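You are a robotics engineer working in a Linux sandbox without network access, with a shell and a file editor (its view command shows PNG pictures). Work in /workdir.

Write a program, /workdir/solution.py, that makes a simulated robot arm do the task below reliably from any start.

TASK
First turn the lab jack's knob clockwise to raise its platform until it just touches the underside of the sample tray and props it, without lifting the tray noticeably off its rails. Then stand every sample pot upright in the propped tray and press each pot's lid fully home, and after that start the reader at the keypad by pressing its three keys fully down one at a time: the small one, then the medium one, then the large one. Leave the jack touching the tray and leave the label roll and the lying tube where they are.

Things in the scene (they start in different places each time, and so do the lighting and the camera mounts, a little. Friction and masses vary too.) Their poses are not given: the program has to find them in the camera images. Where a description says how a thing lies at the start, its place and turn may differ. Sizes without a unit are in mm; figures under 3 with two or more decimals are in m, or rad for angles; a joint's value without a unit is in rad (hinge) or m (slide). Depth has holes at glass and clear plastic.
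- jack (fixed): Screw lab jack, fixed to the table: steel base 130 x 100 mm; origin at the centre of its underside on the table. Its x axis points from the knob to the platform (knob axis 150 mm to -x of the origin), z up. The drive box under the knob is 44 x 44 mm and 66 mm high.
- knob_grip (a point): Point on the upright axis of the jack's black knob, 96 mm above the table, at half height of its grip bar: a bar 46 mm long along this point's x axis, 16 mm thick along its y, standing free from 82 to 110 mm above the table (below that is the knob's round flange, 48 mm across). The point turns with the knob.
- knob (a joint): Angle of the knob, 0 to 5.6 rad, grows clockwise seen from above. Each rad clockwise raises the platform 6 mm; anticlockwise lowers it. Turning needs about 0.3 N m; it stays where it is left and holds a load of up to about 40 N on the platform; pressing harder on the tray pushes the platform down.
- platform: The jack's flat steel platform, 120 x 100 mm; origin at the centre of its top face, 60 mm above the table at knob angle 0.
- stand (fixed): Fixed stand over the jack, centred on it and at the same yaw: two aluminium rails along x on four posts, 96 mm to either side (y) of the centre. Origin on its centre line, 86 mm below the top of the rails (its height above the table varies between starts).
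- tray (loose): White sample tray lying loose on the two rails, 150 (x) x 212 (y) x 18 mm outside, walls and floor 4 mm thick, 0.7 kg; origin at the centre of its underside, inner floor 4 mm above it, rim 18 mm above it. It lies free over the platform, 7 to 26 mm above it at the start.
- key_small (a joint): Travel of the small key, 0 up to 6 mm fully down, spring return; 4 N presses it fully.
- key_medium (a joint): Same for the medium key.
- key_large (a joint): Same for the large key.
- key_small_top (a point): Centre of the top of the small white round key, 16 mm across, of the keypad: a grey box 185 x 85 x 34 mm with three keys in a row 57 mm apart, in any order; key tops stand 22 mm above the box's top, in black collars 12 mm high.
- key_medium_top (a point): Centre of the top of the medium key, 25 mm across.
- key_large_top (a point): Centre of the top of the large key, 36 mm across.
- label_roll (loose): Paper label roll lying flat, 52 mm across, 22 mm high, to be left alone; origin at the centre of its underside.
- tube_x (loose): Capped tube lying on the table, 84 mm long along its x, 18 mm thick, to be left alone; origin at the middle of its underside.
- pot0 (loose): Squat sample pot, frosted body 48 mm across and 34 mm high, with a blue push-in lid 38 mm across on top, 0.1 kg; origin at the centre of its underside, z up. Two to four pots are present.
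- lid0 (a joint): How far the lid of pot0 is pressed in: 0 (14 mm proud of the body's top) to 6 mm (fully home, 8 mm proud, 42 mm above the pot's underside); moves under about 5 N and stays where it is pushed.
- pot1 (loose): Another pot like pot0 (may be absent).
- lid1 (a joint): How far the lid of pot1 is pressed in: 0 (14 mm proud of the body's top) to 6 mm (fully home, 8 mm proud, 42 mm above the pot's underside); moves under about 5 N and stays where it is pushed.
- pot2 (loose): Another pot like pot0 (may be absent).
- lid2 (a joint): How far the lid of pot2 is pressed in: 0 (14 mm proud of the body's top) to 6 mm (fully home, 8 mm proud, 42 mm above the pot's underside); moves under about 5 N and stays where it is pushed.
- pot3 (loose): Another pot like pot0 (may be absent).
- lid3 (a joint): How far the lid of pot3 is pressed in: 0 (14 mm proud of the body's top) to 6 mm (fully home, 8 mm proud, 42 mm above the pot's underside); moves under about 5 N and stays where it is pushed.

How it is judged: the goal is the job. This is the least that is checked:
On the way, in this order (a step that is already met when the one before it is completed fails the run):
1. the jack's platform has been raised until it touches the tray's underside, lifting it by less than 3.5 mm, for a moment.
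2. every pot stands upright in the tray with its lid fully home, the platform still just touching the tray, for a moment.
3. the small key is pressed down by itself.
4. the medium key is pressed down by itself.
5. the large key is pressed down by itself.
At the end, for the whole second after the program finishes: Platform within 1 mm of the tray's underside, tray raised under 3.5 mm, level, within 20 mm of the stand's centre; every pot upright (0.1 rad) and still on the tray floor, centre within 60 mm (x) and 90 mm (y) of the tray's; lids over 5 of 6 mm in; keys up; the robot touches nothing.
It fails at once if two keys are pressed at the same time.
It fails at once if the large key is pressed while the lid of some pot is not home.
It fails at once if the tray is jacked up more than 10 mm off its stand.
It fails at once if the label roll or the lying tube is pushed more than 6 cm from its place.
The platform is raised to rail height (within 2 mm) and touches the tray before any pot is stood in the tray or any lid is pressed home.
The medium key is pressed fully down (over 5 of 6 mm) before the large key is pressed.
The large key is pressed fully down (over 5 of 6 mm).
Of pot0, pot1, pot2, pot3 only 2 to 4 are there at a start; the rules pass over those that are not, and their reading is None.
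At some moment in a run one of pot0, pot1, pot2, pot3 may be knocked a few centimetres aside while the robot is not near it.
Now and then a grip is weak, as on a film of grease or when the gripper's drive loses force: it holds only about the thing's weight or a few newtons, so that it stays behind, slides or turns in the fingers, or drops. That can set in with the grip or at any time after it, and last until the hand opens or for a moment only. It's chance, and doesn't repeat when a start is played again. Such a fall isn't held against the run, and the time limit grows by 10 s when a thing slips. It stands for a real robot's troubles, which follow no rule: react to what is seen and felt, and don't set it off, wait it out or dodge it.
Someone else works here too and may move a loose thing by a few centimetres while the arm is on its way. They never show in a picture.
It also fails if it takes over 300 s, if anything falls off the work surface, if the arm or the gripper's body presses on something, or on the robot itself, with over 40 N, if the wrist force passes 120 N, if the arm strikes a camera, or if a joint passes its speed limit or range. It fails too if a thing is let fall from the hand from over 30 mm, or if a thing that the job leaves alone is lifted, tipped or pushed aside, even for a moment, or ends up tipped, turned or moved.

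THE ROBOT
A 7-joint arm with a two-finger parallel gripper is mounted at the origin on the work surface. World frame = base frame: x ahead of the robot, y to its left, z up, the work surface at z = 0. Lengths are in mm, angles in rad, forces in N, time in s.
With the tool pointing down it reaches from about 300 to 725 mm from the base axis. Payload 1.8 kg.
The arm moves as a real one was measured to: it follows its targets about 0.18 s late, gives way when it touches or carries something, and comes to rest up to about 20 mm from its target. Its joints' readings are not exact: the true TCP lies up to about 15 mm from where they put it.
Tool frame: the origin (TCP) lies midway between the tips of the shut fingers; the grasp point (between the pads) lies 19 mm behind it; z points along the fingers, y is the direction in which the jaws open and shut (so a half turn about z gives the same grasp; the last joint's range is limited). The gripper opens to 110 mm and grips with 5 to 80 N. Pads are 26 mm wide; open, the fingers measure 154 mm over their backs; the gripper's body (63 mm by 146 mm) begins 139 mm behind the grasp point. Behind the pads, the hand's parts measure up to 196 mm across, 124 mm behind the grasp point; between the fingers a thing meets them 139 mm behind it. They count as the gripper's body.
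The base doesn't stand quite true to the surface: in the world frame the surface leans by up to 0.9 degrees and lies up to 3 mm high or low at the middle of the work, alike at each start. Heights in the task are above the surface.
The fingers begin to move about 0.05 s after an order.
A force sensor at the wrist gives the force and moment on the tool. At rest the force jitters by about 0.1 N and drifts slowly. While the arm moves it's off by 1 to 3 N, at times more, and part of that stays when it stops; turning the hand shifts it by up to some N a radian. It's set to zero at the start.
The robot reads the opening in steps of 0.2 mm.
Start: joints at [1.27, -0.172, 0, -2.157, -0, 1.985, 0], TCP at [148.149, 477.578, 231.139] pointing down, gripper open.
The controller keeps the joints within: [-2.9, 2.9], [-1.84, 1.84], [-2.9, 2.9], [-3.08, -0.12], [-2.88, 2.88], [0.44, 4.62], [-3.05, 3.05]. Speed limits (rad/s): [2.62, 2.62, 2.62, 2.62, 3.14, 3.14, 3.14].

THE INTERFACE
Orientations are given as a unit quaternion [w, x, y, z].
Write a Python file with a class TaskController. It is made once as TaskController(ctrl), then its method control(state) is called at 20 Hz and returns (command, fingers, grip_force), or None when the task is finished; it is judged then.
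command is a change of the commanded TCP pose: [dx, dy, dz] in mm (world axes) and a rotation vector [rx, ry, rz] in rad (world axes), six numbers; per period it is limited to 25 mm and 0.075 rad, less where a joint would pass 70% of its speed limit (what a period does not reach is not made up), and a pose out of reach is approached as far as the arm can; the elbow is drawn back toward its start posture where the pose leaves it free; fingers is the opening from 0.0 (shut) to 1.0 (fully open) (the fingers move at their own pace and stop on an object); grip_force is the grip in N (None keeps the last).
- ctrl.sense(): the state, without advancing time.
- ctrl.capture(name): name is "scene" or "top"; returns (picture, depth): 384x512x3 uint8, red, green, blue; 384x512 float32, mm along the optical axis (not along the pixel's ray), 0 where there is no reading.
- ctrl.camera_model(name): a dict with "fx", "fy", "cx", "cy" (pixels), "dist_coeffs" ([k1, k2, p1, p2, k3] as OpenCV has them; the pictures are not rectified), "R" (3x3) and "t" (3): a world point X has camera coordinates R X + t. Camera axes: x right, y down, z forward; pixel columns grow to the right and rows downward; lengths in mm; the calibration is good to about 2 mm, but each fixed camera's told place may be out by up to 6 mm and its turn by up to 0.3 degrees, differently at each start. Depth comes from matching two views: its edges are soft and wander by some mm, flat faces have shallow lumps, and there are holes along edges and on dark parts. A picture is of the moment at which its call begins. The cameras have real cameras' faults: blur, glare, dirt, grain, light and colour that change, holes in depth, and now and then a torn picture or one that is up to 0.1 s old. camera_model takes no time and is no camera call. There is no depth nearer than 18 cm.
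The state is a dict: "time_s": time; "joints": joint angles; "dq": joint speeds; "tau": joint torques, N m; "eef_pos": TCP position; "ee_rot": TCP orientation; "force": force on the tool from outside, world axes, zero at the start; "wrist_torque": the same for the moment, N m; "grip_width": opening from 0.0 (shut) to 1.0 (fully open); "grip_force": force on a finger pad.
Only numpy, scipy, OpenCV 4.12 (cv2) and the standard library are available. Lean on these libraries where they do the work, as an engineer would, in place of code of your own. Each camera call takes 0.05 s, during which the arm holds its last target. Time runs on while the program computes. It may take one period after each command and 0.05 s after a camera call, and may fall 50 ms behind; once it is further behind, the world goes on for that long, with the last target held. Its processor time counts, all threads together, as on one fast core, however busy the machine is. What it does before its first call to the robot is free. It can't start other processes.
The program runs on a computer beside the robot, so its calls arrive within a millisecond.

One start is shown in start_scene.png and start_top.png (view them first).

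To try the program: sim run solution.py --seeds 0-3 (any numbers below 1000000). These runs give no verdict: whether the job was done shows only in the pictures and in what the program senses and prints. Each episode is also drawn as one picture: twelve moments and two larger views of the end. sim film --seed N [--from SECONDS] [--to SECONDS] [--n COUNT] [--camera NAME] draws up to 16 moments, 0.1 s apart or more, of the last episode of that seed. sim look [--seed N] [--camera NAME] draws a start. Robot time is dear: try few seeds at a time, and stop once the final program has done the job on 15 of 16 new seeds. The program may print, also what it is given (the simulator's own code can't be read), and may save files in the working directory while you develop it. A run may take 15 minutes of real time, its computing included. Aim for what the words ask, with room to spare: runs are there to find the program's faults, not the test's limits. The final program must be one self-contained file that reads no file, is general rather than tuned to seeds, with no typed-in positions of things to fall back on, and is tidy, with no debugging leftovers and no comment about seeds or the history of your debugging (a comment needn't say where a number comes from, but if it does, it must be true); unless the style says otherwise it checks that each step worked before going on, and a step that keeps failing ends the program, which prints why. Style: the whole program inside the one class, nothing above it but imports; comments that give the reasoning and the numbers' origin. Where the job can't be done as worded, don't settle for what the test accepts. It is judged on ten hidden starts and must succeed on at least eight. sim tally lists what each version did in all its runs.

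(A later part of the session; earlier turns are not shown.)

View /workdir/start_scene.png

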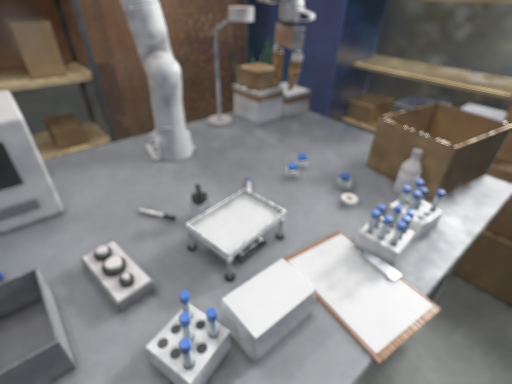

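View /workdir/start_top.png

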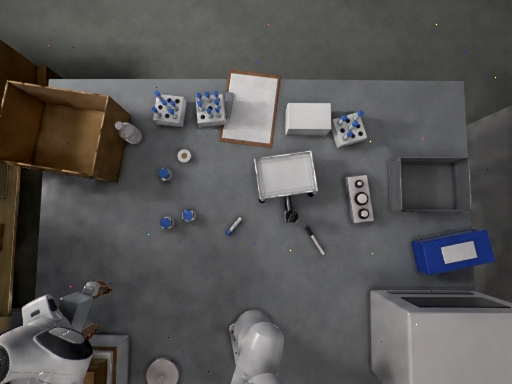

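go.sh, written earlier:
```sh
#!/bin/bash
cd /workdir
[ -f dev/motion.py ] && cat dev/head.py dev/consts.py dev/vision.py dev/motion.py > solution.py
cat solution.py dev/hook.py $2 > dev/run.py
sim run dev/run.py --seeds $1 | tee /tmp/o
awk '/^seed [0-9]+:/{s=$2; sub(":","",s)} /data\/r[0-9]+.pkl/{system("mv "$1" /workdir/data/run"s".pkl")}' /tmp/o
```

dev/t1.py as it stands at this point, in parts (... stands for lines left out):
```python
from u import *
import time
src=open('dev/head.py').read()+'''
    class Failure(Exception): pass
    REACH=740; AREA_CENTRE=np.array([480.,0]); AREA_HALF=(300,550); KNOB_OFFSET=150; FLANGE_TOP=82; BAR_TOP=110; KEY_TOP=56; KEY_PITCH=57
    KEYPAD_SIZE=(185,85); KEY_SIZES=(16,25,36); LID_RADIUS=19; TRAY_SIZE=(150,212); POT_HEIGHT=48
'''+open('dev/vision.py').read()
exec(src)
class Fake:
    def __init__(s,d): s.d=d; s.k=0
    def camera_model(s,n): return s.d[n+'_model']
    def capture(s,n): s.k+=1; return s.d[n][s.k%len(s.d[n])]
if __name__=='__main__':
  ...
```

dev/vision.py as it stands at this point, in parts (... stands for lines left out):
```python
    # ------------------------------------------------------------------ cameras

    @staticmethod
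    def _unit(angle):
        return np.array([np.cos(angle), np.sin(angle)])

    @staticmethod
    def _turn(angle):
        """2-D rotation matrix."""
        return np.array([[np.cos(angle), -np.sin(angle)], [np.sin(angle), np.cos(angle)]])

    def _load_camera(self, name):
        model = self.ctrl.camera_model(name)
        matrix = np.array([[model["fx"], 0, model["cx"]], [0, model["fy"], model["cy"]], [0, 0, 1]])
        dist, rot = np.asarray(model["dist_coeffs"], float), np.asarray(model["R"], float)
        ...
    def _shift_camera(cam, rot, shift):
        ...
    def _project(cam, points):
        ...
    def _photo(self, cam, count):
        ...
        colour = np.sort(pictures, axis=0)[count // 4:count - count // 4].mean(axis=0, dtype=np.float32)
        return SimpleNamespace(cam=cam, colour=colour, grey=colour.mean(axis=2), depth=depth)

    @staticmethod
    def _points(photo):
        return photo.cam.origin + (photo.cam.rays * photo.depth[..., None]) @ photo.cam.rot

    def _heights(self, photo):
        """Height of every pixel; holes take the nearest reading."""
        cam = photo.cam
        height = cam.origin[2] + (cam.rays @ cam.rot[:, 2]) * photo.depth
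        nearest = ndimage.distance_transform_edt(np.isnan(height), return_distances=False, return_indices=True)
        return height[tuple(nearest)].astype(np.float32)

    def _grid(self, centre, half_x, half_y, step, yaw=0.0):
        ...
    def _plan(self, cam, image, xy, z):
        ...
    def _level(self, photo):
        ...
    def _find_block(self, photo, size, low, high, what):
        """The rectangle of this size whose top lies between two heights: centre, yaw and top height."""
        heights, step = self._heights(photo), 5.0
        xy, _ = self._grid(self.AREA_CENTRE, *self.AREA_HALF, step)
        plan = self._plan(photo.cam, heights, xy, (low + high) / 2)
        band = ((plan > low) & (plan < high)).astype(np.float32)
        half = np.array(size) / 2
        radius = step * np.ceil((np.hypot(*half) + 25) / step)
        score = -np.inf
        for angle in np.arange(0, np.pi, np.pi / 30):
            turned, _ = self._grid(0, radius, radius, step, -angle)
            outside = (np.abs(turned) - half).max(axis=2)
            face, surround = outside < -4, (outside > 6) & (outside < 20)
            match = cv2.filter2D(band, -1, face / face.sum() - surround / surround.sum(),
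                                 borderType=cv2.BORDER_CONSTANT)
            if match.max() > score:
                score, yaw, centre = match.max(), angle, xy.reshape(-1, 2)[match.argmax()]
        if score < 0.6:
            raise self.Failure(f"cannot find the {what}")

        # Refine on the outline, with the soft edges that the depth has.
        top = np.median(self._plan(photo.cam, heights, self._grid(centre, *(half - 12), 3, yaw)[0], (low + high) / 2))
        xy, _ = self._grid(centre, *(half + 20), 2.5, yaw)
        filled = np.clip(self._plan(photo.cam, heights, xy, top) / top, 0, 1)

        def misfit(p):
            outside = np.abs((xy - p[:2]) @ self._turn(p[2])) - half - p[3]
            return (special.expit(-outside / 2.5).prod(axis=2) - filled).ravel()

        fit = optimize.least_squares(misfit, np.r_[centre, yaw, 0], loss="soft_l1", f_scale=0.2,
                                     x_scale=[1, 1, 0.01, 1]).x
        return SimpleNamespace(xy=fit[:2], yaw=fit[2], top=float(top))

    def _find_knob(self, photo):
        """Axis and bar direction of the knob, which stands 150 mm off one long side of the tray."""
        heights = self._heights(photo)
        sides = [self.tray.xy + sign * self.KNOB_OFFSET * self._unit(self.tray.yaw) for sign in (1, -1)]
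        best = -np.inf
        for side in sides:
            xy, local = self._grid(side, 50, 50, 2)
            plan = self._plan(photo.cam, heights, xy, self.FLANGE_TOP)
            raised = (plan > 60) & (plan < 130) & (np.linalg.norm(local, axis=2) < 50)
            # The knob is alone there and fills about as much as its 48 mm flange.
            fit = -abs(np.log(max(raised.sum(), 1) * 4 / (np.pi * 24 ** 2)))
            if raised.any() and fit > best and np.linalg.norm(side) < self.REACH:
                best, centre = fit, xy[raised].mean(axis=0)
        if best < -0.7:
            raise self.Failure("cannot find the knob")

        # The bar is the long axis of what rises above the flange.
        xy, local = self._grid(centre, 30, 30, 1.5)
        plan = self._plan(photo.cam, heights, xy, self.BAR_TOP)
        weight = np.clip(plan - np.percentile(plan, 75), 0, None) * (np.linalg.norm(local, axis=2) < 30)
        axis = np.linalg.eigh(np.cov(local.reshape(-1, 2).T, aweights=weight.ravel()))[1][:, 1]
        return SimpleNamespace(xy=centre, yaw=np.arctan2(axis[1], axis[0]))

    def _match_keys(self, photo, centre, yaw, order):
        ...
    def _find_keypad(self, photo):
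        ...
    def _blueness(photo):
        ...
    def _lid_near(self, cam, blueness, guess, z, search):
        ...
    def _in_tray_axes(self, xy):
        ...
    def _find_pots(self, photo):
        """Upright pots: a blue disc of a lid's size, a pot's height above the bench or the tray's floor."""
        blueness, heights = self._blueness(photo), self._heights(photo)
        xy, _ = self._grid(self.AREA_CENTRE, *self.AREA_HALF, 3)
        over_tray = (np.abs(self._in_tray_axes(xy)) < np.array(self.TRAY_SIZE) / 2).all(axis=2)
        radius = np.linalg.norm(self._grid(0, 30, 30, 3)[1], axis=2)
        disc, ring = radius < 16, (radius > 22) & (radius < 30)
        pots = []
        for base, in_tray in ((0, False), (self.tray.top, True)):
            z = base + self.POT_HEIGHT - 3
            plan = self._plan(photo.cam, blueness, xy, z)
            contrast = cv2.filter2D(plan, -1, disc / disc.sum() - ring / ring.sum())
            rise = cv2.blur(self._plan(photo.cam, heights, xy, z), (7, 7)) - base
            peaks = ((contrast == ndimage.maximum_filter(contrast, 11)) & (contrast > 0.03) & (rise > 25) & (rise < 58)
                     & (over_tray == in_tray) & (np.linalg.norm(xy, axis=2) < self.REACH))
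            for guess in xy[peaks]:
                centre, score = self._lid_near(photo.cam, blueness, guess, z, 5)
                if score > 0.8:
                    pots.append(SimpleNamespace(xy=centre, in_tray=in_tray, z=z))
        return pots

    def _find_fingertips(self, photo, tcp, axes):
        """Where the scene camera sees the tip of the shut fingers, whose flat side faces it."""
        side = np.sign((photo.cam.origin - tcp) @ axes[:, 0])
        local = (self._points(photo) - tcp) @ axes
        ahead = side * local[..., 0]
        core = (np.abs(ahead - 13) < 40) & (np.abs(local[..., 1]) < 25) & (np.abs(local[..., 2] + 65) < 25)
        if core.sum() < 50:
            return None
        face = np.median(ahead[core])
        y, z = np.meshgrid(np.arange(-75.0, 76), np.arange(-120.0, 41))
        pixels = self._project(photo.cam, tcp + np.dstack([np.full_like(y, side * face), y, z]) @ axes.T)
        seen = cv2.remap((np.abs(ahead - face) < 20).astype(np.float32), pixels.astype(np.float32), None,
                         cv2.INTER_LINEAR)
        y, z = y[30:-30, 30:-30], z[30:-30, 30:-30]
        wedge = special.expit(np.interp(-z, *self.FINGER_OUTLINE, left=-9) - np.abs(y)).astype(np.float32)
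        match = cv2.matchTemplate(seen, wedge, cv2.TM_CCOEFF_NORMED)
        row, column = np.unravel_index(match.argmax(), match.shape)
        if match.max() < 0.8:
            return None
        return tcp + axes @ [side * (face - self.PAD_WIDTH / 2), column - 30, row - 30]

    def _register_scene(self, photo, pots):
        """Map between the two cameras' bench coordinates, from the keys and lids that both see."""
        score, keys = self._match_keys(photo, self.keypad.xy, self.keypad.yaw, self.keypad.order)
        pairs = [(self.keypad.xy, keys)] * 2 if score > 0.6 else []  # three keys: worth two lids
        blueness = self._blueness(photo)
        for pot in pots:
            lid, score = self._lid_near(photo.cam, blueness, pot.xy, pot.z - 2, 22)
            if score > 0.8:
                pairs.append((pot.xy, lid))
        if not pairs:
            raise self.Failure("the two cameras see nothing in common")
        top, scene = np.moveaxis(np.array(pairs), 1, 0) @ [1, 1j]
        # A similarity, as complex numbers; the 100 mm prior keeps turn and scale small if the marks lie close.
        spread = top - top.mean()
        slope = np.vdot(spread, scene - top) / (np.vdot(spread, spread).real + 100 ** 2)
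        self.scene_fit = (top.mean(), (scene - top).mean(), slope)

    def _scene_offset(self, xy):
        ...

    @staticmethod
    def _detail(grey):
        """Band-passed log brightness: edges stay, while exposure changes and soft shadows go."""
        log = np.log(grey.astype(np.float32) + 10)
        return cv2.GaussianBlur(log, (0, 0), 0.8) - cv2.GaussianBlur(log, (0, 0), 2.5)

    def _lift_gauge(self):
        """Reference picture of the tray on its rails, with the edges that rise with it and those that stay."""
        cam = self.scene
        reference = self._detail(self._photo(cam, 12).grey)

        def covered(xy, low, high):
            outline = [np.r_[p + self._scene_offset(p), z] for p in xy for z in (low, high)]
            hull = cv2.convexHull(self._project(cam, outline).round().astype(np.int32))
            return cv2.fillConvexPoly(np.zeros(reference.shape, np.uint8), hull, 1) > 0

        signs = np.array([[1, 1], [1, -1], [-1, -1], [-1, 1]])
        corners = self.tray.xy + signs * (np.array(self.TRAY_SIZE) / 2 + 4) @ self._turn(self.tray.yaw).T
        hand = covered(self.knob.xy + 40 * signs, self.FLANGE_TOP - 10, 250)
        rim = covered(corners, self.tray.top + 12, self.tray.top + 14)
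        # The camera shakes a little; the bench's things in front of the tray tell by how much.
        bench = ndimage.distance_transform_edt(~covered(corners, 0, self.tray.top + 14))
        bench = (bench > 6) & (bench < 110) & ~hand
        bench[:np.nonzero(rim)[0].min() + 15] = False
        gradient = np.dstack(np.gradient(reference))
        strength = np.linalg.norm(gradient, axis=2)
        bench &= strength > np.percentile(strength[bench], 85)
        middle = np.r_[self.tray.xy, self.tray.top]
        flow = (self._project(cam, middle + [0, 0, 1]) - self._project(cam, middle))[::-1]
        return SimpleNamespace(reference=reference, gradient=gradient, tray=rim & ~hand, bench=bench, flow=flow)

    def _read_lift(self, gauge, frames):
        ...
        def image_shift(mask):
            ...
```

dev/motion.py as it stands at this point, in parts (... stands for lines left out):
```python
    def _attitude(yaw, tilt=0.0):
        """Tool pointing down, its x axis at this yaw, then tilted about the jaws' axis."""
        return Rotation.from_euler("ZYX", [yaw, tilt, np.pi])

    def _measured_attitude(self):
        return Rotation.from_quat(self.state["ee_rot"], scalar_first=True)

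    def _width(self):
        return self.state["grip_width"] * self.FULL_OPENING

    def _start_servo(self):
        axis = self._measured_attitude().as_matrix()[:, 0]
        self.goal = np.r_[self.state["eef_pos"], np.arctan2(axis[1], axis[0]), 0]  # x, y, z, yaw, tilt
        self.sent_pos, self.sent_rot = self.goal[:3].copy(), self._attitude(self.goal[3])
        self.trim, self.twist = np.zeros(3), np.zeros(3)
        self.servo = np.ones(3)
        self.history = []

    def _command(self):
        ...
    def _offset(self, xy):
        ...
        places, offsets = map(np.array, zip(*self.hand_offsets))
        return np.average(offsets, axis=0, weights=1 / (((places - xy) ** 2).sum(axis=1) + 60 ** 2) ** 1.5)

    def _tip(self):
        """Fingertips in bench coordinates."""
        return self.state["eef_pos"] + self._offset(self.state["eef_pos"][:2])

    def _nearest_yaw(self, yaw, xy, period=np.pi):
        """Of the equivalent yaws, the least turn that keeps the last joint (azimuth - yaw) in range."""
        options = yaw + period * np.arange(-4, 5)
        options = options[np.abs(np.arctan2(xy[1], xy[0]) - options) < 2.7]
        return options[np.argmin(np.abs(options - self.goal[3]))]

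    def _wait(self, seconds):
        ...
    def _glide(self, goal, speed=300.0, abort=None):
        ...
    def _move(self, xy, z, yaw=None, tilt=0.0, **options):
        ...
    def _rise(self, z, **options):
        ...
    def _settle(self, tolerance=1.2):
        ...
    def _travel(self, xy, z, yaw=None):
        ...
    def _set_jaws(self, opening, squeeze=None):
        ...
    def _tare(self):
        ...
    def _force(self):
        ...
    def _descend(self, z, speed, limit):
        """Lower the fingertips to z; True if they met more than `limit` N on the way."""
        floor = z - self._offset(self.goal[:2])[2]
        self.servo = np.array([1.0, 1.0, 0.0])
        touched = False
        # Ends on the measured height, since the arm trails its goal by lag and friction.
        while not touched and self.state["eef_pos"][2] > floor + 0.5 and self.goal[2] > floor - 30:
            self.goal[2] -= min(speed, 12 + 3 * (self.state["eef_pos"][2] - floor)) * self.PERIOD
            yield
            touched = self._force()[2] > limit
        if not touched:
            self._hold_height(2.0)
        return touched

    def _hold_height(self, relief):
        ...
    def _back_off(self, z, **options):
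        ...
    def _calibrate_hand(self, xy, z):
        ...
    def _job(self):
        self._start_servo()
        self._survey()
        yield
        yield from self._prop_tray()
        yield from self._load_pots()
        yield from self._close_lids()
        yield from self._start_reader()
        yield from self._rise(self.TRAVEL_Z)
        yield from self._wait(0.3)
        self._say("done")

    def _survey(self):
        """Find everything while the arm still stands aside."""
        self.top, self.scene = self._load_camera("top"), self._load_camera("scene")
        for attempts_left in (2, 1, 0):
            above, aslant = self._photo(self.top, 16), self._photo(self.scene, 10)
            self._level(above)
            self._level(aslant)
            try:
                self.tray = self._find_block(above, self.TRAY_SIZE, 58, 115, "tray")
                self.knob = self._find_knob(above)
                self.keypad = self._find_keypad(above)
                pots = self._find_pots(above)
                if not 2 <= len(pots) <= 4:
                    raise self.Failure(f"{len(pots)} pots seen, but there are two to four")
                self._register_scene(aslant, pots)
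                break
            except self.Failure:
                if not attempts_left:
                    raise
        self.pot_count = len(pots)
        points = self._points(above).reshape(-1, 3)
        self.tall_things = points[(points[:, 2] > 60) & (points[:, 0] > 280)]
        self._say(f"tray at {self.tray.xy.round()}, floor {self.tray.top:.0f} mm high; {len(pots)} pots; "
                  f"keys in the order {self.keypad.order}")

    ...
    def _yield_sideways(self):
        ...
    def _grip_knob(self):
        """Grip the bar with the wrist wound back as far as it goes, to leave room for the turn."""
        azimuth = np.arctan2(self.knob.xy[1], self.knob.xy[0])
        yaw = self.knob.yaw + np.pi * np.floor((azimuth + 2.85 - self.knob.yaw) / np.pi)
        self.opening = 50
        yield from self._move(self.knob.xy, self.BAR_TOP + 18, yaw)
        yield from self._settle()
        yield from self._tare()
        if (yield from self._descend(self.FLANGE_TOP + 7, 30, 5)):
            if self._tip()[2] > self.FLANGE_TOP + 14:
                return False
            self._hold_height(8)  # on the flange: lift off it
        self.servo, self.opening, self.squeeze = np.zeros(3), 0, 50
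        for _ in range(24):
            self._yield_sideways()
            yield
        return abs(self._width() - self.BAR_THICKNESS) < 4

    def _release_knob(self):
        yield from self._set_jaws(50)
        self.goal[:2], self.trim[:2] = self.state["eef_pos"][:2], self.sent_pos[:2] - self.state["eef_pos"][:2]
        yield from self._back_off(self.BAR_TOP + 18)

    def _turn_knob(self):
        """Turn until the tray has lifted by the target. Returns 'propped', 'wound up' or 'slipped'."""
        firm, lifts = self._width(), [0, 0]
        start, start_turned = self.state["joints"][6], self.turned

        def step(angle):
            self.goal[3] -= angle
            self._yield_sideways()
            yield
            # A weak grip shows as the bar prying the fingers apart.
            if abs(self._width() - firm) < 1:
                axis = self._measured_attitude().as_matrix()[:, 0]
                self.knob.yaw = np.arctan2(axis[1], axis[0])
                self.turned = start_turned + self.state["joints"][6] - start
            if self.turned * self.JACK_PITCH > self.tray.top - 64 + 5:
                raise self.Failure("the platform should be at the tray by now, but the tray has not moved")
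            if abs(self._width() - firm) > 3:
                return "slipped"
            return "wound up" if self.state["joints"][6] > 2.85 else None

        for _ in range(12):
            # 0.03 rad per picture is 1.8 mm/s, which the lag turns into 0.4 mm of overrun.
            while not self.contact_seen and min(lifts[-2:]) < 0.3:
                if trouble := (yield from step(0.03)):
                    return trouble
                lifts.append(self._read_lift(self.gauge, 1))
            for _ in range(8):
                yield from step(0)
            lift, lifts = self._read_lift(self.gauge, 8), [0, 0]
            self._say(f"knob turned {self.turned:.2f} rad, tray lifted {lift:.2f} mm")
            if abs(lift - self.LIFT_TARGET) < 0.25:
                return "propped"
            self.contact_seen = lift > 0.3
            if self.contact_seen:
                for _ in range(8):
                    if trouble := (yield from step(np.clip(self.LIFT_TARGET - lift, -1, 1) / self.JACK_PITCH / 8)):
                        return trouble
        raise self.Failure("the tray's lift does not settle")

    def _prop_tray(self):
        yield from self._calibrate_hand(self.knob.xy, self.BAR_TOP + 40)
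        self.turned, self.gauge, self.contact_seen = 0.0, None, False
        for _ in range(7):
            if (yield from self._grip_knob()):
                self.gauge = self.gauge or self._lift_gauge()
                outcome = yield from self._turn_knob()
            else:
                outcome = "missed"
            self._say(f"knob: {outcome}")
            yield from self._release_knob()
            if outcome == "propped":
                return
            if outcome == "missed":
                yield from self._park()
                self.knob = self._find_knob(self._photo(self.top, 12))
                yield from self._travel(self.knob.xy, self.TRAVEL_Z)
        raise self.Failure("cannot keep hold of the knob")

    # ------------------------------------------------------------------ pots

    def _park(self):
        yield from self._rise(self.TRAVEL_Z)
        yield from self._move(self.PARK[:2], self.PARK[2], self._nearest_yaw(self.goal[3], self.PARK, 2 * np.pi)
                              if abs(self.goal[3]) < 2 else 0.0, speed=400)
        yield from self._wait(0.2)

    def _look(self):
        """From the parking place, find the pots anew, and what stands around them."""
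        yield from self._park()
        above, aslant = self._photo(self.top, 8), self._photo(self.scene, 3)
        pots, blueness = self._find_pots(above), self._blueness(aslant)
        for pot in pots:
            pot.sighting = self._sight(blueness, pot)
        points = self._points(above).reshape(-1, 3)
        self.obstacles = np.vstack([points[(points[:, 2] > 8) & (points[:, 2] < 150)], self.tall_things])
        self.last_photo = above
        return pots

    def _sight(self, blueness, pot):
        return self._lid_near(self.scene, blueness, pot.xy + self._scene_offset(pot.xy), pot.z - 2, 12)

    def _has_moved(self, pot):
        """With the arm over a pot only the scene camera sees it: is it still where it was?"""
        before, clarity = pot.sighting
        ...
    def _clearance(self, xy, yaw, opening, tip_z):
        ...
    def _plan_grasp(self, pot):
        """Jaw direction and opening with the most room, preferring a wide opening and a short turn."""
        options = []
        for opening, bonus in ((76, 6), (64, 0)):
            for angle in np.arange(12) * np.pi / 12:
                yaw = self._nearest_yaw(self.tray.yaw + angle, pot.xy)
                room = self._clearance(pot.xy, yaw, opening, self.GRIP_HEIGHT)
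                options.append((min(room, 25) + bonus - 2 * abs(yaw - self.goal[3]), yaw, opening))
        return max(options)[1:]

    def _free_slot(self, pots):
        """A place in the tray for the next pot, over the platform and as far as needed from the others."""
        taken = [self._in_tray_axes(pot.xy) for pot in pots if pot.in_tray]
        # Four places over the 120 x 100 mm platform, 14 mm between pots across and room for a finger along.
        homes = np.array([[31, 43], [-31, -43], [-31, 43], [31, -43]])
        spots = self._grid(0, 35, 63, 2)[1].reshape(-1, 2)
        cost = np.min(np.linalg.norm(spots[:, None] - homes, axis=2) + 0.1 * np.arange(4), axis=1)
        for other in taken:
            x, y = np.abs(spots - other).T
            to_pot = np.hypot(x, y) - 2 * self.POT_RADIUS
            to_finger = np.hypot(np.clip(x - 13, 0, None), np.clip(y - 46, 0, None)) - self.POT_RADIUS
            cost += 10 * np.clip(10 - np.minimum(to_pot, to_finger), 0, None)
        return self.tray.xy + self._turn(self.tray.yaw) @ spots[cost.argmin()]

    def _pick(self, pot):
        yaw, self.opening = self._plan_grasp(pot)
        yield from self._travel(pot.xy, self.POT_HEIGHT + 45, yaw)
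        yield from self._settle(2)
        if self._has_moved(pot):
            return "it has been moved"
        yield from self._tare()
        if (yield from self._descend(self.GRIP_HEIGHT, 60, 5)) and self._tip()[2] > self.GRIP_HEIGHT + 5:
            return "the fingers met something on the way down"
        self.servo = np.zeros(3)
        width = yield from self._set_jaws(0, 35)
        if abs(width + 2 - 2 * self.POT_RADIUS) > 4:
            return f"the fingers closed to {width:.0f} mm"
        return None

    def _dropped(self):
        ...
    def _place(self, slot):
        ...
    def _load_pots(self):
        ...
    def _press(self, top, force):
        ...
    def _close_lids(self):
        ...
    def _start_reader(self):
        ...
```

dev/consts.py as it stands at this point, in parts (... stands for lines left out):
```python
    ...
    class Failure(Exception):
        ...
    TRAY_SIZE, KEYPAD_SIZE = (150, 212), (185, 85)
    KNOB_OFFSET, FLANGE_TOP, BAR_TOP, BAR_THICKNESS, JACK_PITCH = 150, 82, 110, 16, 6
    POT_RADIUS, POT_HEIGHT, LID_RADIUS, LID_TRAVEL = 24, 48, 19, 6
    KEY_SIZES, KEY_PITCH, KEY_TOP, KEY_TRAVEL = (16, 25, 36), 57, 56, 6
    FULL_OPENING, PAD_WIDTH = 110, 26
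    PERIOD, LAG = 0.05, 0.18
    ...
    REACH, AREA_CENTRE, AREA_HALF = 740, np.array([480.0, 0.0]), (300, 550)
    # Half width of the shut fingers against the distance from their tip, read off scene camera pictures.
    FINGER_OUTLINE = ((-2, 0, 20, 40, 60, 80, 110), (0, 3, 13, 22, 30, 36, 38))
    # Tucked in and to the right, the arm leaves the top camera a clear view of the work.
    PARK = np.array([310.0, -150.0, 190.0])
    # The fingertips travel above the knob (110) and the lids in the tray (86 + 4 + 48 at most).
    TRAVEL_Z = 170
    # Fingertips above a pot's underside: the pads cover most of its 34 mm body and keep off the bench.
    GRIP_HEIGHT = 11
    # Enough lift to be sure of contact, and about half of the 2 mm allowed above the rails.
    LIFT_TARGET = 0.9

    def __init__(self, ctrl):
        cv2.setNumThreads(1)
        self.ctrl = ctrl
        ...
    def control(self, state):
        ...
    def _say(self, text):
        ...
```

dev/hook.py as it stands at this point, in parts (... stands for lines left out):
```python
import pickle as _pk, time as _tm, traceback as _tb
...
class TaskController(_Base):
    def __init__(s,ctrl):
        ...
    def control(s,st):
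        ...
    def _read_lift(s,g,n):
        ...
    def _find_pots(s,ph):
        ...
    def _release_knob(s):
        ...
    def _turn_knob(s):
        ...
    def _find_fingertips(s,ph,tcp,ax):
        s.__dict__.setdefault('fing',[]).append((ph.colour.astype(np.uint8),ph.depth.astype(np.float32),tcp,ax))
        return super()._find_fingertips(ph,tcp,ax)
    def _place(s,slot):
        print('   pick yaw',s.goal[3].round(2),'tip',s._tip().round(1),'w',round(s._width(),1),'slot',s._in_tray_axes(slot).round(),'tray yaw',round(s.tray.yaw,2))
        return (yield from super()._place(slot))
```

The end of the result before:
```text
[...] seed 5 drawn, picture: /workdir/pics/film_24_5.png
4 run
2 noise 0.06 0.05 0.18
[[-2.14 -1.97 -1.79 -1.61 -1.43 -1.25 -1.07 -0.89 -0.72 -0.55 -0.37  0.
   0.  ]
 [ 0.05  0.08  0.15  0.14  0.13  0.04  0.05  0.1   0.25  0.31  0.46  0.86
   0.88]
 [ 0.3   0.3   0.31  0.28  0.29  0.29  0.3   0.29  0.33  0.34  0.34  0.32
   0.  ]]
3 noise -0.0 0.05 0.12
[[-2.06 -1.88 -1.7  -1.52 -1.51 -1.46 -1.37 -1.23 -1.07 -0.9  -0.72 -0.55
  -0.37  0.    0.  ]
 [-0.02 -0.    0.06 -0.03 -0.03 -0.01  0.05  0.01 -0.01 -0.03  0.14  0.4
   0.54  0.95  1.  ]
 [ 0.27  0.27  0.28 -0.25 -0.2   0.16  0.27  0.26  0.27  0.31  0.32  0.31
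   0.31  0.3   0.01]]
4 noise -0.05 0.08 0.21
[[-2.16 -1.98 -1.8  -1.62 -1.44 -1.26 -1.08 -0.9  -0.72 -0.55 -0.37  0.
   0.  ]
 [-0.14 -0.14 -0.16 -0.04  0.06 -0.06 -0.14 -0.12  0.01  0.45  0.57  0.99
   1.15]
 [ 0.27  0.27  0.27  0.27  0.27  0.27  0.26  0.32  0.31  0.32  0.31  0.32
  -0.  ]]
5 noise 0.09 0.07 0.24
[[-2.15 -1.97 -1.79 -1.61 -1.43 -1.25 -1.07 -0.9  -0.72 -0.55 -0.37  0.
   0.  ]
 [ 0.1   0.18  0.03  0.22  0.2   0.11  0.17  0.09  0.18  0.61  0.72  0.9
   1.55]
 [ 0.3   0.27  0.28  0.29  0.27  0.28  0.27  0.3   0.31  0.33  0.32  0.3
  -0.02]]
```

```bash
cd /workdir; python3 - <<'E'
s=open('dev/vision.py').read()
def rep(a,b):
    global s
    assert s.count(a)==1,(a,s.count(a)); s=s.replace(a,b)
rep('''        return tcp + axes @ [side * (face - self.PAD_WIDTH / 2), column - 30, row - 30]''',
'''        # Compared with touch, the ribbed face reads about 3 mm too far away and the blurred tip 2 mm short.
        return tcp + axes @ [side * (face + 3 - self.PAD_WIDTH / 2), column - 30, row - 30 + 2]''')
rep('''
        # Refine on the outline, with the soft edges that the depth has.
        top = np.median(self._plan(photo.cam, heights, self._grid(centre, *(half - 12), 3, yaw)[0], (low + high) / 2))
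        xy, _ = self._grid(centre, *(half + 20), 2.5, yaw)
        filled = np.clip(self._plan(photo.cam, heights, xy, top) / top, 0, 1)
''','''        top = np.median(self._plan(photo.cam, heights, self._grid(centre, *(half - 12), 3, yaw)[0], (low + high) / 2))
        return self._fit_block(photo, size, SimpleNamespace(xy=centre, yaw=yaw, top=float(top)))

    def _fit_block(self, photo, size, guess):
        """Refine a block's place on its outline, modelled with the soft edges that the depth has."""
        half = np.array(size) / 2
        xy, _ = self._grid(guess.xy, *(half + 20), 2.5, guess.yaw)
        filled = np.clip(self._plan(photo.cam, photo.heights, xy, guess.top) / guess.top, 0, 1)
''')
rep("np.r_[centre, yaw, 0], loss","np.r_[guess.xy, guess.yaw, 0], loss")
rep("yaw=fit[2], top=float(top))","yaw=fit[2], top=guess.top)")
rep('''    def _heights(self, photo):
        """Height of every pixel; holes take the nearest reading."""
''','''    @staticmethod
    def _add_heights(photo):
        """Give the photo the height of every pixel; holes take the nearest reading."""
''')
rep("        return height[tuple(nearest)].astype(np.float32)","        photo.heights = height[tuple(nearest)].astype(np.float32)\n        return photo")
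s=s.replace("self._heights(photo)","photo.heights")
rep('''        for base, in_tray in ((0, False), (self.tray.top, True)):''','''        for base, region in ((0, ~over_tray), (self.tray.top, over_tray)):''')
rep("& (over_tray == in_tray) &","& region &")
rep('''                if score > 0.8:
                    pots.append(SimpleNamespace(xy=centre, in_tray=in_tray, z=z))''','''                if score > 0.85:
                    # The walls keep a pot on the floor within 47 and 78 mm; beyond that it sits on the rim.
                    placed = base > 0 and (np.abs(self._in_tray_axes(centre)) < [52, 83]).all()
                    pots.append(SimpleNamespace(xy=centre, base=base, z=z, placed=placed))''')
rep('''    def _lift_gauge(self):
        """Reference picture of the tray on its rails, with the edges that rise with it and those that stay."""''','''    def _lift_gauge(self, pots=()):
        """Reference picture of the tray, with the edges that rise with it and those that stay."""''')
rep('''        # The camera shakes a little''','''        for pot in pots:
            rim &= ~covered(pot.xy + 28 * signs, pot.z - 16, pot.z + 10)
        # The camera shakes a little''')
open('dev/vision.py','w').write(s)

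s=open('dev/motion.py').read()
rep("self._hold_height(2.0)","self._hold_height(4.5)")
rep('''            self._level(aslant)
''','''            self._level(aslant)
            self._add_heights(above)
''')
rep('''        self.pot_count = len(pots)
''','''        self.pot_count, self.pot_area = len(pots), np.mean([pot.xy for pot in pots], axis=0)
''')
rep("self._find_knob(self._photo(self.top, 12))","self._find_knob(self._add_heights(self._photo(self.top, 12)))")
rep('''        yield from self._load_pots()
        yield from self._close_lids()
''','''        yield from self._fill_tray()
''')
a=s.index("    def _turn_knob(self):"); b=s.index("    def _prop_tray(self):")
s=s[:a]+'''    def _nudge_knob(self, angle):
        """Turn clockwise by one period's angle; returns the reason if this grip has to end."""
        self.goal[3] -= angle
        self._yield_sideways()
        yield
        # A weak grip shows as the bar prying the fingers apart, and the knob then stays behind.
        pried = abs(self._width() - self.firm_width)
        if pried < 1:
            turn = (self.knob.yaw - self._measured_yaw() + np.pi / 2) % np.pi - np.pi / 2
            self.knob.yaw -= turn
            self.raised += turn * self.JACK_PITCH
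        # The platform starts at 60 mm or more and meets the tray 4 mm under its floor; 5 mm for our errors.
        if self.raised > self.tray.top - 4 - 60 + 5:
            raise self.Failure("the platform should be at the tray by now, but the tray has not moved")
        if pried > 3:
            return "the grip slipped"
        return "the wrist is wound up" if self.state["joints"][6] > 2.85 else None

    def _tray_lift(self, frames):
        """Lift against the readings of just before, because the hand's shadow slowly biases them."""
        reading = self._read_lift(self.gauge, frames)
        if not self.touching:
            self.readings.append((self.raised, reading))
            earlier = [value for raised, value in self.readings if 1.3 < self.raised - raised < 3.5]
            self.lift_zero = np.median(earlier or [reading])
        return reading - self.lift_zero

    def _turn_knob(self):
        """Turn until the tray has lifted by the target; otherwise returns why a new grip is needed."""
        self.firm_width = self._width()
        for _ in range(12):
            # 0.03 rad per picture is 1.8 mm/s, which the lag turns into 0.4 mm of overrun.
            lifts = [0, 0]
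            while not self.touching and min(lifts[-2:]) < 0.3:
                if trouble := (yield from self._nudge_knob(0.03)):
                    return trouble
                lifts.append(self._tray_lift(1))
            for _ in range(8):
                yield from self._nudge_knob(0)
            lift = self._tray_lift(8)
            self._say(f"platform raised {self.raised:.1f} mm, tray lifted {lift:.2f} mm")
            if abs(lift - self.LIFT_TARGET) < 0.25:
                return None
            self.touching = lift > 0.3
            for _ in range(8 if self.touching else 0):
                angle = np.clip(self.LIFT_TARGET - lift, -1, 1) / self.JACK_PITCH / 8
                if trouble := (yield from self._nudge_knob(angle)):
                    return trouble
        raise self.Failure("the tray's lift does not settle")

    def _prop_tray(self):
        yield from self._calibrate_hand(self.knob.xy, self.BAR_TOP + 40)
        self.raised, self.gauge, self.readings, self.touching = 0.0, None, [], False
        for _ in range(7):
            if (yield from self._grip_knob()):
                self.gauge = self.gauge or self._lift_gauge()
                trouble = yield from self._turn_knob()
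                yield from self._release_knob()
                if not trouble:
                    return
                self._say(f"knob: {trouble}, gripping anew")
            else:
                self._say("knob: the bar is not between the fingers, looking again")
                yield from self._release_knob()
                yield from self._park()
                self.knob = self._find_knob(self._add_heights(self._photo(self.top, 12)))
                yield from self._calibrate_hand(self.knob.xy, self.BAR_TOP + 40)
        raise self.Failure("cannot keep hold of the knob")

'''+s[s.index("    # ------------------------------------------------------------------ pots"):]
rep('''    def _width(self):''','''    def _measured_yaw(self):
        axis = self._measured_attitude().as_matrix()[:, 0]
        return np.arctan2(axis[1], axis[0])

    def _width(self):''')
rep('''        axis = self._measured_attitude().as_matrix()[:, 0]
        self.goal = np.r_[self.state["eef_pos"], np.arctan2(axis[1], axis[0]), 0]''','''        self.goal = np.r_[self.state["eef_pos"], self._measured_yaw(), 0]''')
rep('''    def _nearest_yaw(self, yaw, xy, period=np.pi):''','''    def _nearest_yaw(self, yaw, xy):''')
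rep("yaw + period * np.arange","yaw + np.pi * np.arange")
rep("self._descend(self.FLANGE_TOP + 7, 30, 5)","self._descend(self.FLANGE_TOP + 8, 30, 5)")
a=s.index("    def _park(self):"); b=s.index("    def _sight(self")
s=s[:a]+'''    def _park(self):
        yield from self._rise(self.TRAVEL_Z)
        yield from self._move(self.PARK[:2], self.PARK[2], np.clip(self.goal[3], -1.5, 1.0), speed=400)
        yield from self._wait(0.2)

    def _look(self):
        """From the parking place, find the tray and the pots anew, and what stands around them."""
        yield from self._park()
        self.view = self._add_heights(self._photo(self.top, 8))
        blueness = self._blueness(self._photo(self.scene, 3))
        self.tray = self._fit_block(self.view, self.TRAY_SIZE, self.tray)
        pots = self._find_pots(self.view)
        for pot in pots:
            pot.sighting = self._sight(blueness, pot)
        points = self._points(self.view).reshape(-1, 3)
        self.obstacles = np.vstack([points[(points[:, 2] > 8) & (points[:, 2] < 150)], self.tall_things])
        return pots

'''+s[b:]
rep("room = self._clearance(pot.xy, yaw, opening, self.GRIP_HEIGHT)","room = self._clearance(pot.xy, yaw, opening, pot.base + self.GRIP_HEIGHT)")
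rep('''    def _free_slot(self, pots):''','''    def _free_slot(self, pots):''')
rep("for pot in pots if pot.in_tray]\n        # Four","for pot in pots if pot.placed]\n        # Four")
a=s.index("    def _pick(self, pot):")
s=s[:a]+'''    def _grasp(self, z):
        """Lower the open fingers to z and close them on a pot; returns what went wrong, if anything."""
        yield from self._tare()
        if (yield from self._descend(z, 60, 5)):
            if self._tip()[2] > z + 8:
                return "the fingers met something on the way down"
            self._hold_height(10)
        self.servo = np.zeros(3)
        # The pads give, so the width reads about 3 mm under the pot's.
        width = yield from self._set_jaws(0, 35)
        return None if abs(width + 3 - 2 * self.POT_RADIUS) < 5 else f"the fingers closed to {width:.0f} mm"

    def _dropped(self):
        """A sliding pot may still hang by its lid; anything narrower is an empty hand."""
        return self.opening == 0 and self._width() < 2 * self.LID_RADIUS - 8

    def _set_down(self, z):
        """Lower the held pot until it is felt to stand, which is expected with the fingertips at z."""
        yield from self._settle()
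        yield from self._tare()
        touched = (yield from self._descend(z + 10, 35, 3)) or (yield from self._descend(z - 12, 12, 2.5))
        if self._dropped():
            return "it slipped out of the fingers"
        self.servo = np.zeros(3)
        self._hold_height(3)
        self._say(f"pot set down {self._tip()[2] - z:+.1f} mm from the expected height")
        return None if touched else "it was not felt to stand"

    def _let_go(self):
        """Open, unless the hand is empty and would only shove things, and rise clear."""
        if not self._dropped():
            yield from self._set_jaws(max(self.opening, 62))
        yield from self._back_off(self._tip()[2] + 45, speed=100)

    def _transfer(self, pot, slot):
        """Carry one upright pot to its place in the tray; returns what went wrong, if anything."""
        yaw, self.opening = self._plan_grasp(pot)
        yield from self._travel(pot.xy, pot.base + self.POT_HEIGHT + 45, yaw)
        yield from self._settle(2)
        if self._has_moved(pot):
            return "it has been moved"
        if trouble := (yield from self._grasp(pot.base + self.GRIP_HEIGHT)):
            return trouble

        # High enough to clear what lies under the way even if the pot slides down to its lid.
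        way, others = slot - pot.xy, self.obstacles[:, :2] - pot.xy
        along = np.clip(others @ way / max(way @ way, 1), 0, 1)
        under = np.linalg.norm(others - along[:, None] * way, axis=1) < 45
        height = self.obstacles[under, 2].max(initial=self.tray.top + 14) + self.POT_HEIGHT + 5
        yaw = self._nearest_yaw(self.tray.yaw, slot)
        if not ((yield from self._back_off(height, speed=200, abort=self._dropped))
                and (yield from self._move(slot, height, yaw, abort=self._dropped))):
            return "it slipped out of the fingers"
        return (yield from self._set_down(self.tray.top + self.GRIP_HEIGHT))

    def _fill_tray(self):
        """Look, then do what is missing, until a look shows every pot in the tray and closed."""
        yield from self._calibrate_hand(self.tray.xy, self.tray.top + 75)
        yield from self._calibrate_hand(self.pot_area, self.POT_HEIGHT + 70)
        closed, gauge = [], None
        for _ in range(self.pot_count + 11):
            pots = yield from self._look()
            self._say(f"pots {[(self._in_tray_axes(p.xy) if p.base else p.xy).round().tolist() for p in pots]}")
            if gauge:
                self._say(f"sag {self._read_lift(gauge, 8):.2f}")
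            self.pot_count = max(self.pot_count, len(pots))
            waiting = [pot for pot in pots if not pot.placed]
            # A closed pot that has been knocked aside is no longer recognised, and is simply pressed again.
            unclosed = [pot for pot in pots if all(np.linalg.norm(pot.xy - xy) > 8 for xy in closed)]
            if waiting:
                pot = min(waiting, key=lambda pot: np.linalg.norm(pot.xy - self.tray.xy))
                if trouble := (yield from self._transfer(pot, self._free_slot(pots))):
                    self._say(f"pot at {pot.xy.round()}: {trouble}")
                yield from self._let_go()
                closed = []
            elif len(pots) < self.pot_count:
                self._say("a pot is missing")
            elif unclosed:
                gauge = self._lift_gauge(pots)
                closed += yield from self._close_lids(unclosed)
            else:
                return
        raise self.Failure("cannot get every pot upright in the tray with its lid home")

    # ------------------------------------------------------------------ pressing

    def _press(self, top, force):
        """Press with the shut fingers on something `top` high.

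        Returns how far it gave after the first touch and the height of its stop, or None if nothing stopped it.
        """
        yield from self._settle()
        yield from self._tare()
        if not (yield from self._descend(top + 8, 35, 4)):
            yield from self._descend(top - 14, 10, 1.5)
        first = self._tip()[2]
        self.servo = np.zeros(3)
        for _ in range(80):
            lacking = force - self._force()[2]
            if lacking < 0.5 or self._tip()[2] < top - 16:
                break
            # The arm is about 1.3 N/mm stiff, so these steps add under 1 N each.
            self.goal[2] -= np.clip(0.1 * lacking, 0.3, 0.6)
            yield
        yield from self._wait(0.3)
        stop, held = self._tip()[2], self._force()[2] > force - 2
        self._say(f"press: first {first - top:+.1f} stop {stop - top:+.1f} force {self._force()[2]:.1f}")
        yield from self._back_off(top + 25, speed=120)
        return (first - stop, stop) if held else None

    def _close_lids(self, pots):
        """Press the lids with 15 N: three times what moves them, and well under the 40 N the jack holds.

        Returns the places of the pots that are known to be closed.
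        """
        self.opening, closed = 0, []
        top = self.tray.top + self.POT_HEIGHT
        for pot in pots:
            yield from self._move(pot.xy, top + 40, self._nearest_yaw(self.tray.yaw, pot.xy))
            if self._has_moved(pot):
                self._say(f"pot at {pot.xy.round()}: it has been moved")
                break
            result = yield from self._press(top, 15)
            # Beside the lid the fingers would stop at least 8 mm lower, and without a stroke.
            if result and -(7 if result[0] > 4 else 4) < result[1] - (top - self.LID_TRAVEL) < 7:
                closed.append(pot.xy)
            else:
                self._say(f"pot at {pot.xy.round()}: its lid was not felt to go home")
        return closed

    def _start_reader(self):
        """Press each key with 10 N (4 N is needed); a stroke ending at the right height shows that it went down."""
        yield from self._calibrate_hand(self.keypad.xy, self.KEY_TOP + 50)
        for name, key in zip(("small", "medium", "large"), self.keypad.keys):
            for _ in range(3):
                yield from self._move(key, self.KEY_TOP + 22)
                result = yield from self._press(self.KEY_TOP, 10)
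                if result and result[0] > 3.5 and abs(result[1] - (self.KEY_TOP - self.KEY_TRAVEL)) < 7:
                    self._say(f"{name} key pressed")
                    break
                yield from self._calibrate_hand(key, self.KEY_TOP + 50)
            else:
                raise self.Failure(f"the {name} key does not go down")
'''
open('dev/motion.py','w').write(s)
s=open('dev/consts.py').read()
rep("GRIP_HEIGHT = 11","GRIP_HEIGHT = 12")
open('dev/consts.py','w').write(s)
s=open('dev/hook.py').read()
rep("s.turned","s.raised/6")
s=s[:s.index("    def _place(s")]+'''    def _grasp(s,z):
        r=yield from super()._grasp(z)
        print('   pick yaw',s.goal[3].round(2),'tip',s._tip().round(1),'w',round(s._width(),1))
        return r
'''
open('dev/hook.py','w').write(s)
E
dev/go.sh 6-11 | grep -v -E "drawn|pkl|felt-seen \[.*F"
```

```text
seed 6: ran (154.87 s, 0.78 s of it while the program computed)
  peaks (forces smoothed over 0.04 s; joint_speed as a share of its limit): {'wrist_N': 15.35, 'joint_speed': 0.55}; upsets: ['pot1 knocked at 21.8 s']
  printed:
    [  0.0 s] tray at [ 592. -115.], floor 85 mm high; 3 pots; keys in the order (16, 25, 36)
    [  6.1 s] hand offset [-7.1  7.  -2.1] mm
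       KNOB axis felt-seen [-4.1  0.8] r 3.5 seen in tray [149.8  -2.7]
    [ 22.9 s] knob: the wrist is wound up, gripping anew
    [ 33.1 s] platform raised 4.5 mm, tray lifted 0.90 mm
       KNOB axis felt-seen [-3.9  0.7] r 3.1 seen in tray [149.8  -2.7]
    [ 36.7 s] hand offset [-4.5 10.  -6. ] mm
    [ 40.6 s] hand offset [-14.9  10.2  -2.9] mm
    [ 43.5 s] pots [[407.0, 431.0], [555.0, 324.0], [589.0, 205.0]]
       pick yaw -2.15 tip [592.  204.    7.4] w 45.0
    [ 58.2 s] pot set down -8.2 mm from the expected height
    [ 60.9 s] pots [[407.0, 431.0], [555.0, 325.0], [31.0, 43.0]]
       pick yaw -1.62 tip [559.4 326.3   8.3] w 45.0
    [ 76.1 s] pot set down -7.1 mm from the expected height
    [ 79.0 s] pots [[407.0, 431.0], [31.0, 43.0], [-27.0, -42.0]]
       pick yaw 1.52 tip [408.7 431.9   7.1] w 44.5
    [ 97.8 s] pot set down -8.2 mm from the expected height
    [100.7 s] pots [[31.0, 44.0], [-26.0, -42.0], [-45.0, 43.0]]
    [109.8 s] press: first +1.3 stop -4.9 force 15.1
    [116.8 s] press: first +1.6 stop -3.7 force 14.9
    [124.0 s] press: first +2.6 stop -4.0 force 15.1
    [126.1 s] pots [[31.0, 43.0], [-27.0, -42.0], [-45.0, 44.0]]
    [126.1 s] sag -0.03
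    [130.0 s] hand offset [ 3.   8.3 -6.1] mm
    [137.2 s] press: first -3.6 stop -9.8 force 9.7
    [137.6 s] small key pressed
    [144.7 s] press: first -3.3 stop -8.8 force 9.4
    [145.1 s] medium key pressed
    [152.2 s] press: first -1.6 stop -7.9 force 9.8
    [152.6 s] large key pressed
    [153.5 s] done
seed 7: ran (164.46 s, 0.41 s of it while the program computed)
  peaks (forces smoothed over 0.04 s; joint_speed as a share of its limit): {'wrist_N': 15.33, 'joint_speed': 0.51}; upsets: ['pot1 knocked at 46.4 s']
  printed:
    [  0.0 s] tray at [623. -44.], floor 76 mm high; 4 pots; keys in the order (25, 36, 16)
    [  5.7 s] hand offset [-4.3  6.6 -4. ] mm
    [ 18.2 s] platform raised 11.4 mm, tray lifted 0.97 mm
       KNOB axis felt-seen [1.1 0.9] r 0.7 seen in tray [153.5  -1.4]
    [ 22.7 s] hand offset [-2.1  8.8 -7. ] mm
    [ 26.4 s] hand offset [-10.8   3.3  -1.8] mm
    [ 29.2 s] pots [[421.0, 395.0], [427.0, 160.0], [570.0, 421.0], [621.0, 226.0]]
       pick yaw 0.95 tip [625.3 225.3   8.5] w 45.0
    [ 44.0 s] pot set down -10.1 mm from the expected height
    [ 46.8 s] pots [[421.0, 395.0], [427.0, 160.0], [570.0, 421.0], [48.0, 61.0]]
       pick yaw 0.41 tip [426.5 159.8   6.1] w 44.0
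    [ 59.2 s] pot set down -6.4 mm from the expected height
    [ 62.4 s] pots [[421.0, 395.0], [570.0, 421.0], [48.0, 61.0], [-30.0, -44.0]]
       pick yaw -1.42 tip [575.5 422.9  10.3] w 44.3
    [ 79.0 s] pot set down -6.7 mm from the expected height
    [ 82.0 s] pots [[421.0, 395.0], [48.0, 62.0], [-30.0, 42.0], [-30.0, -44.0]]
       pick yaw -1.68 tip [423.5 395.4   7.2] w 44.0
    [ 98.8 s] pot set down -10.1 mm from the expected height
    [101.8 s] pots [[48.0, 61.0], [40.0, -43.0], [-29.0, 42.0], [-30.0, -44.0]]
    [111.4 s] press: first -0.5 stop -7.7 force 14.8
    [119.5 s] press: first +1.3 stop -6.8 force 15.0
    [126.8 s] press: first +1.4 stop -6.8 force 14.8
    [134.1 s] press: first +1.6 stop -6.1 force 14.6
    [136.4 s] pots [[48.0, 61.0], [40.0, -43.0], [-30.0, 41.0], [-30.0, -43.0]]
    [136.4 s] sag -0.03
    [140.3 s] hand offset [ 4.4  9.5 -5. ] mm
    [147.7 s] press: first -0.9 stop -8.2 force 10.1
    [148.2 s] small key pressed
    [154.4 s] press: first -2.6 stop -9.4 force 9.9
    [154.8 s] medium key pressed
    [161.8 s] press: first -1.5 stop -8.3 force 9.7
    [162.3 s] large key pressed
    [163.2 s] done
seed 8: ran (128.0 s, 0.5 s of it while the program computed)
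  peaks (forces smoothed over 0.04 s; joint_speed as a share of its limit): {'wrist_N': 15.5, 'joint_speed': 0.43}; upsets: ['pot2 knocked at 17.2 s', 'pot0 was moved 16 mm at 41.4 s']
  printed:
    [  0.0 s] tray at [610. -45.], floor 82 mm high; 2 pots; keys in the order (16, 36, 25)
    [  5.9 s] hand offset [-2.9  7.4 -2.1] mm
    [ 22.1 s] platform raised 18.6 mm, tray lifted 0.63 mm
       KNOB axis felt-seen [-3.3  4.5] r 3.3 seen in tray [-145.3   -2.2]
    [ 23.5 s] knob: the wrist is wound up, gripping anew
    [ 31.2 s] platform raised 18.6 mm, tray lifted 0.51 mm
    [ 32.4 s] platform raised 18.7 mm, tray lifted 0.54 mm
    [ 33.6 s] platform raised 19.1 mm, tray lifted 1.18 mm
    [ 34.8 s] platform raised 19.1 mm, tray lifted 1.19 mm
    [ 36.0 s] platform raised 18.9 mm, tray lifted 0.99 mm
       KNOB axis felt-seen [-2.3  4.5] r 1.4 seen in tray [-145.3   -2.2]
    [ 39.7 s] hand offset [-2.5 10.8 -6.9] mm
    [ 43.3 s] hand offset [-10.2  10.8  -7. ] mm
    [ 46.2 s] pots [[465.0, 457.0], [625.0, 206.0]]
       pick yaw -0.14 tip [625.8 206.    6. ] w 44.8
    [ 59.3 s] pot set down -6.2 mm from the expected height
    [ 62.3 s] pots [[465.0, 457.0], [28.0, 40.0]]
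       pick yaw 1.44 tip [464.9 457.1   6. ] w 43.8
    [ 80.0 s] pot set down -7.7 mm from the expected height
    [ 82.8 s] pots [[-16.0, -45.0], [28.0, 41.0]]
    [ 92.2 s] press: first +1.5 stop -5.1 force 15.2
    [ 99.0 s] press: first +2.5 stop -4.2 force 14.9
    [101.2 s] pots [[-16.0, -45.0], [26.0, 40.0]]
    [101.2 s] sag -0.01
    [105.0 s] hand offset [ 3.2 10.1 -4.1] mm
    [112.0 s] press: first -1.1 stop -7.5 force 10.0
    [112.5 s] small key pressed
    [119.3 s] press: first +0.4 stop -5.6 force 9.9
    [119.8 s] medium key pressed
    [125.4 s] press: first -0.6 stop -6.4 force 9.7
    [125.8 s] large key pressed
    [126.7 s] done
seed 9: ran (146.32 s, 0.62 s of it while the program computed)
  peaks (forces smoothed over 0.04 s; joint_speed as a share of its limit): {'wrist_N': 15.63, 'joint_speed': 0.5}; upsets: ['pot0 was moved 22 mm at 41.7 s', 'pot3 knocked at 44.4 s']
  printed:
    [  0.0 s] tray at [604. -37.], floor 87 mm high; 3 pots; keys in the order (16, 25, 36)
    [  5.8 s] hand offset [ 3.5  9.7 -2. ] mm
       KNOB axis felt-seen [-0.9  0.9] r 1.0 seen in tray [-146.2   -1.1]
    [ 24.4 s] knob: the wrist is wound up, gripping anew
    [ 36.5 s] platform raised 24.7 mm, tray lifted 0.95 mm
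       KNOB axis felt-seen [-0.9  0.8] r 0.0 seen in tray [-146.2   -1.1]
    [ 40.0 s] hand offset [ 2.8 11.5 -7. ] mm
    [ 43.3 s] hand offset [-2.9  6.  -5.9] mm
    [ 46.0 s] pots [[429.0, 358.0], [439.0, 205.0], [526.0, 217.0]]
       pick yaw -2.26 tip [526.2 216.9   6.3] w 45.3
    [ 59.3 s] pot set down -2.5 mm from the expected height
    [ 62.3 s] pots [[429.0, 358.0], [439.0, 205.0], [28.0, 43.0]]
       pick yaw 0.89 tip [438.7 204.5   6.2] w 44.0
    [ 74.5 s] pot set down -4.2 mm from the expected height
    [ 77.3 s] pots [[429.0, 358.0], [-28.0, -42.0], [28.0, 43.0]]
       pick yaw 1.67 tip [429.1 357.7   5.9] w 44.0
    [ 91.9 s] pot set down -5.0 mm from the expected height
    [ 94.7 s] pots [[-27.0, 43.0], [-28.0, -42.0], [26.0, 44.0]]
    [104.1 s] press: first +2.4 stop -5.9 force 15.1
    [111.2 s] press: first +2.2 stop -6.2 force 14.8
    [118.2 s] press: first +1.5 stop -5.3 force 14.9
    [120.4 s] pots [[-26.0, 43.0], [-28.0, -42.0], [27.0, 44.0]]
    [120.4 s] sag -0.33
    [123.8 s] hand offset [ 7.1 14.4 -3. ] mm
    [129.7 s] press: first -1.7 stop -8.5 force 9.8
    [130.2 s] small key pressed
    [136.7 s] press: first -0.7 stop -6.9 force 9.9
    [137.1 s] medium key pressed
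    [143.7 s] press: first +0.9 stop -5.9 force 9.7
    [144.1 s] large key pressed
    [145.0 s] done
seed 10: ran (139.51 s, 0.56 s of it while the program computed)
  peaks (forces smoothed over 0.04 s; joint_speed as a share of its limit): {'wrist_N': 15.53, 'joint_speed': 0.59}; upsets: ['pot2 knocked at 17.9 s']
  printed:
    [  0.0 s] tray at [599. -44.], floor 85 mm high; 3 pots; keys in the order (16, 36, 25)
    [  5.7 s] hand offset [-3.2  8.5 -2.1] mm
    [ 23.3 s] platform raised 19.7 mm, tray lifted 0.66 mm
       KNOB axis felt-seen [-2.   3.3] r -4.9 seen in tray [145.8   7.4]
    [ 26.8 s] hand offset [-2.4  9.8 -5.8] mm
    [ 30.4 s] hand offset [-6.   5.4 -7.8] mm
    [ 33.3 s] pots [[408.0, 369.0], [504.0, 311.0], [602.0, 236.0]]
       pick yaw -1.99 tip [602.2 236.4   6. ] w 45.0
    [ 48.4 s] pot set down -5.8 mm from the expected height
    [ 51.1 s] pots [[408.0, 369.0], [504.0, 311.0], [36.0, 43.0]]
       pick yaw -1.73 tip [504.9 311.5   6.2] w 45.0
    [ 65.7 s] pot set down -2.4 mm from the expected height
    [ 68.7 s] pots [[408.0, 369.0], [36.0, 43.0], [-24.0, -44.0]]
       pick yaw -0.16 tip [408.2 369.3   6.4] w 44.8
    [ 85.5 s] pot set down -2.5 mm from the expected height
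    [ 88.4 s] pots [[36.0, 43.0], [-30.0, 41.0], [-24.0, -44.0]]
    [ 97.4 s] press: first +2.2 stop -4.8 force 14.8
    [104.4 s] press: first +2.6 stop -4.2 force 14.9
    [111.5 s] press: first +3.6 stop -3.5 force 15.2
    [113.7 s] pots [[36.0, 41.0], [-30.0, 41.0], [-24.0, -45.0]]
    [113.7 s] sag 0.01
    [117.2 s] hand offset [ 2.8 11.3 -3.1] mm
    [123.6 s] press: first -1.1 stop -7.4 force 10.3
    [124.1 s] small key pressed
    [131.0 s] press: first +0.7 stop -5.4 force 9.9
    [131.4 s] medium key pressed
    [136.9 s] press: first -0.3 stop -6.2 force 10.0
    [137.3 s] large key pressed
    [138.2 s] done
seed 11: ran (72.34 s, 0.59 s of it while the program computed)
  peaks (forces smoothed over 0.04 s; joint_speed as a share of its limit): {'wrist_N': 6.87, 'joint_speed': 0.58}; upsets: ['pot2 knocked at 27.8 s']
  printed:
    [  0.0 s] tray at [646. -16.], floor 77 mm high; 2 pots; keys in the order (16, 36, 25)
    [  5.7 s] hand offset [-11.2   5.6  -2. ] mm
    [ 18.3 s] platform raised 10.9 mm, tray lifted 0.90 mm
       KNOB axis felt-seen [-0.2 -0.6] r -1.1 seen in tray [154.1   2.3]
    [ 22.7 s] hand offset [-9.2  8.7 -7.1] mm
    [ 26.2 s] hand offset [-16.8   3.3  -2.8] mm
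    [ 28.9 s] pots [[487.0, 236.0], [487.0, 322.0]]
       pick yaw -1.75 tip [487.3 235.9   6.4] w 45.0
    [ 43.1 s] pot set down -8.1 mm from the expected height
    [ 46.1 s] pots [[487.0, 322.0]]
       pick yaw 1.13 tip [489.4 322.6   7.2] w 45.0
    [ 60.3 s] pot set down +37.5 mm from the expected height
    [ 62.8 s] pots []
    [ 62.8 s] a pot is missing
    [ 63.6 s] pots []
    [ 63.6 s] a pot is missing
    [ 64.4 s] pots []
    [ 64.4 s] a pot is missing
    [ 65.2 s] pots []
    [ 65.2 s] a pot is missing
    [ 65.9 s] pots []
    [ 65.9 s] a pot is missing
    [ 66.7 s] pots []
    [ 66.7 s] a pot is missing
    [ 67.4 s] pots []
    [ 67.4 s] a pot is missing
    [ 68.2 s] pots []
    [ 68.2 s] a pot is missing
    [ 68.9 s] pots []
    [ 68.9 s] a pot is missing
    [ 69.7 s] pots []
    [ 69.7 s] a pot is missing
    [ 70.4 s] pots []
    [ 70.4 s] a pot is missing
    [ 70.4 s] giving up: cannot get every pot upright in the tray with its lid home
6 run
```

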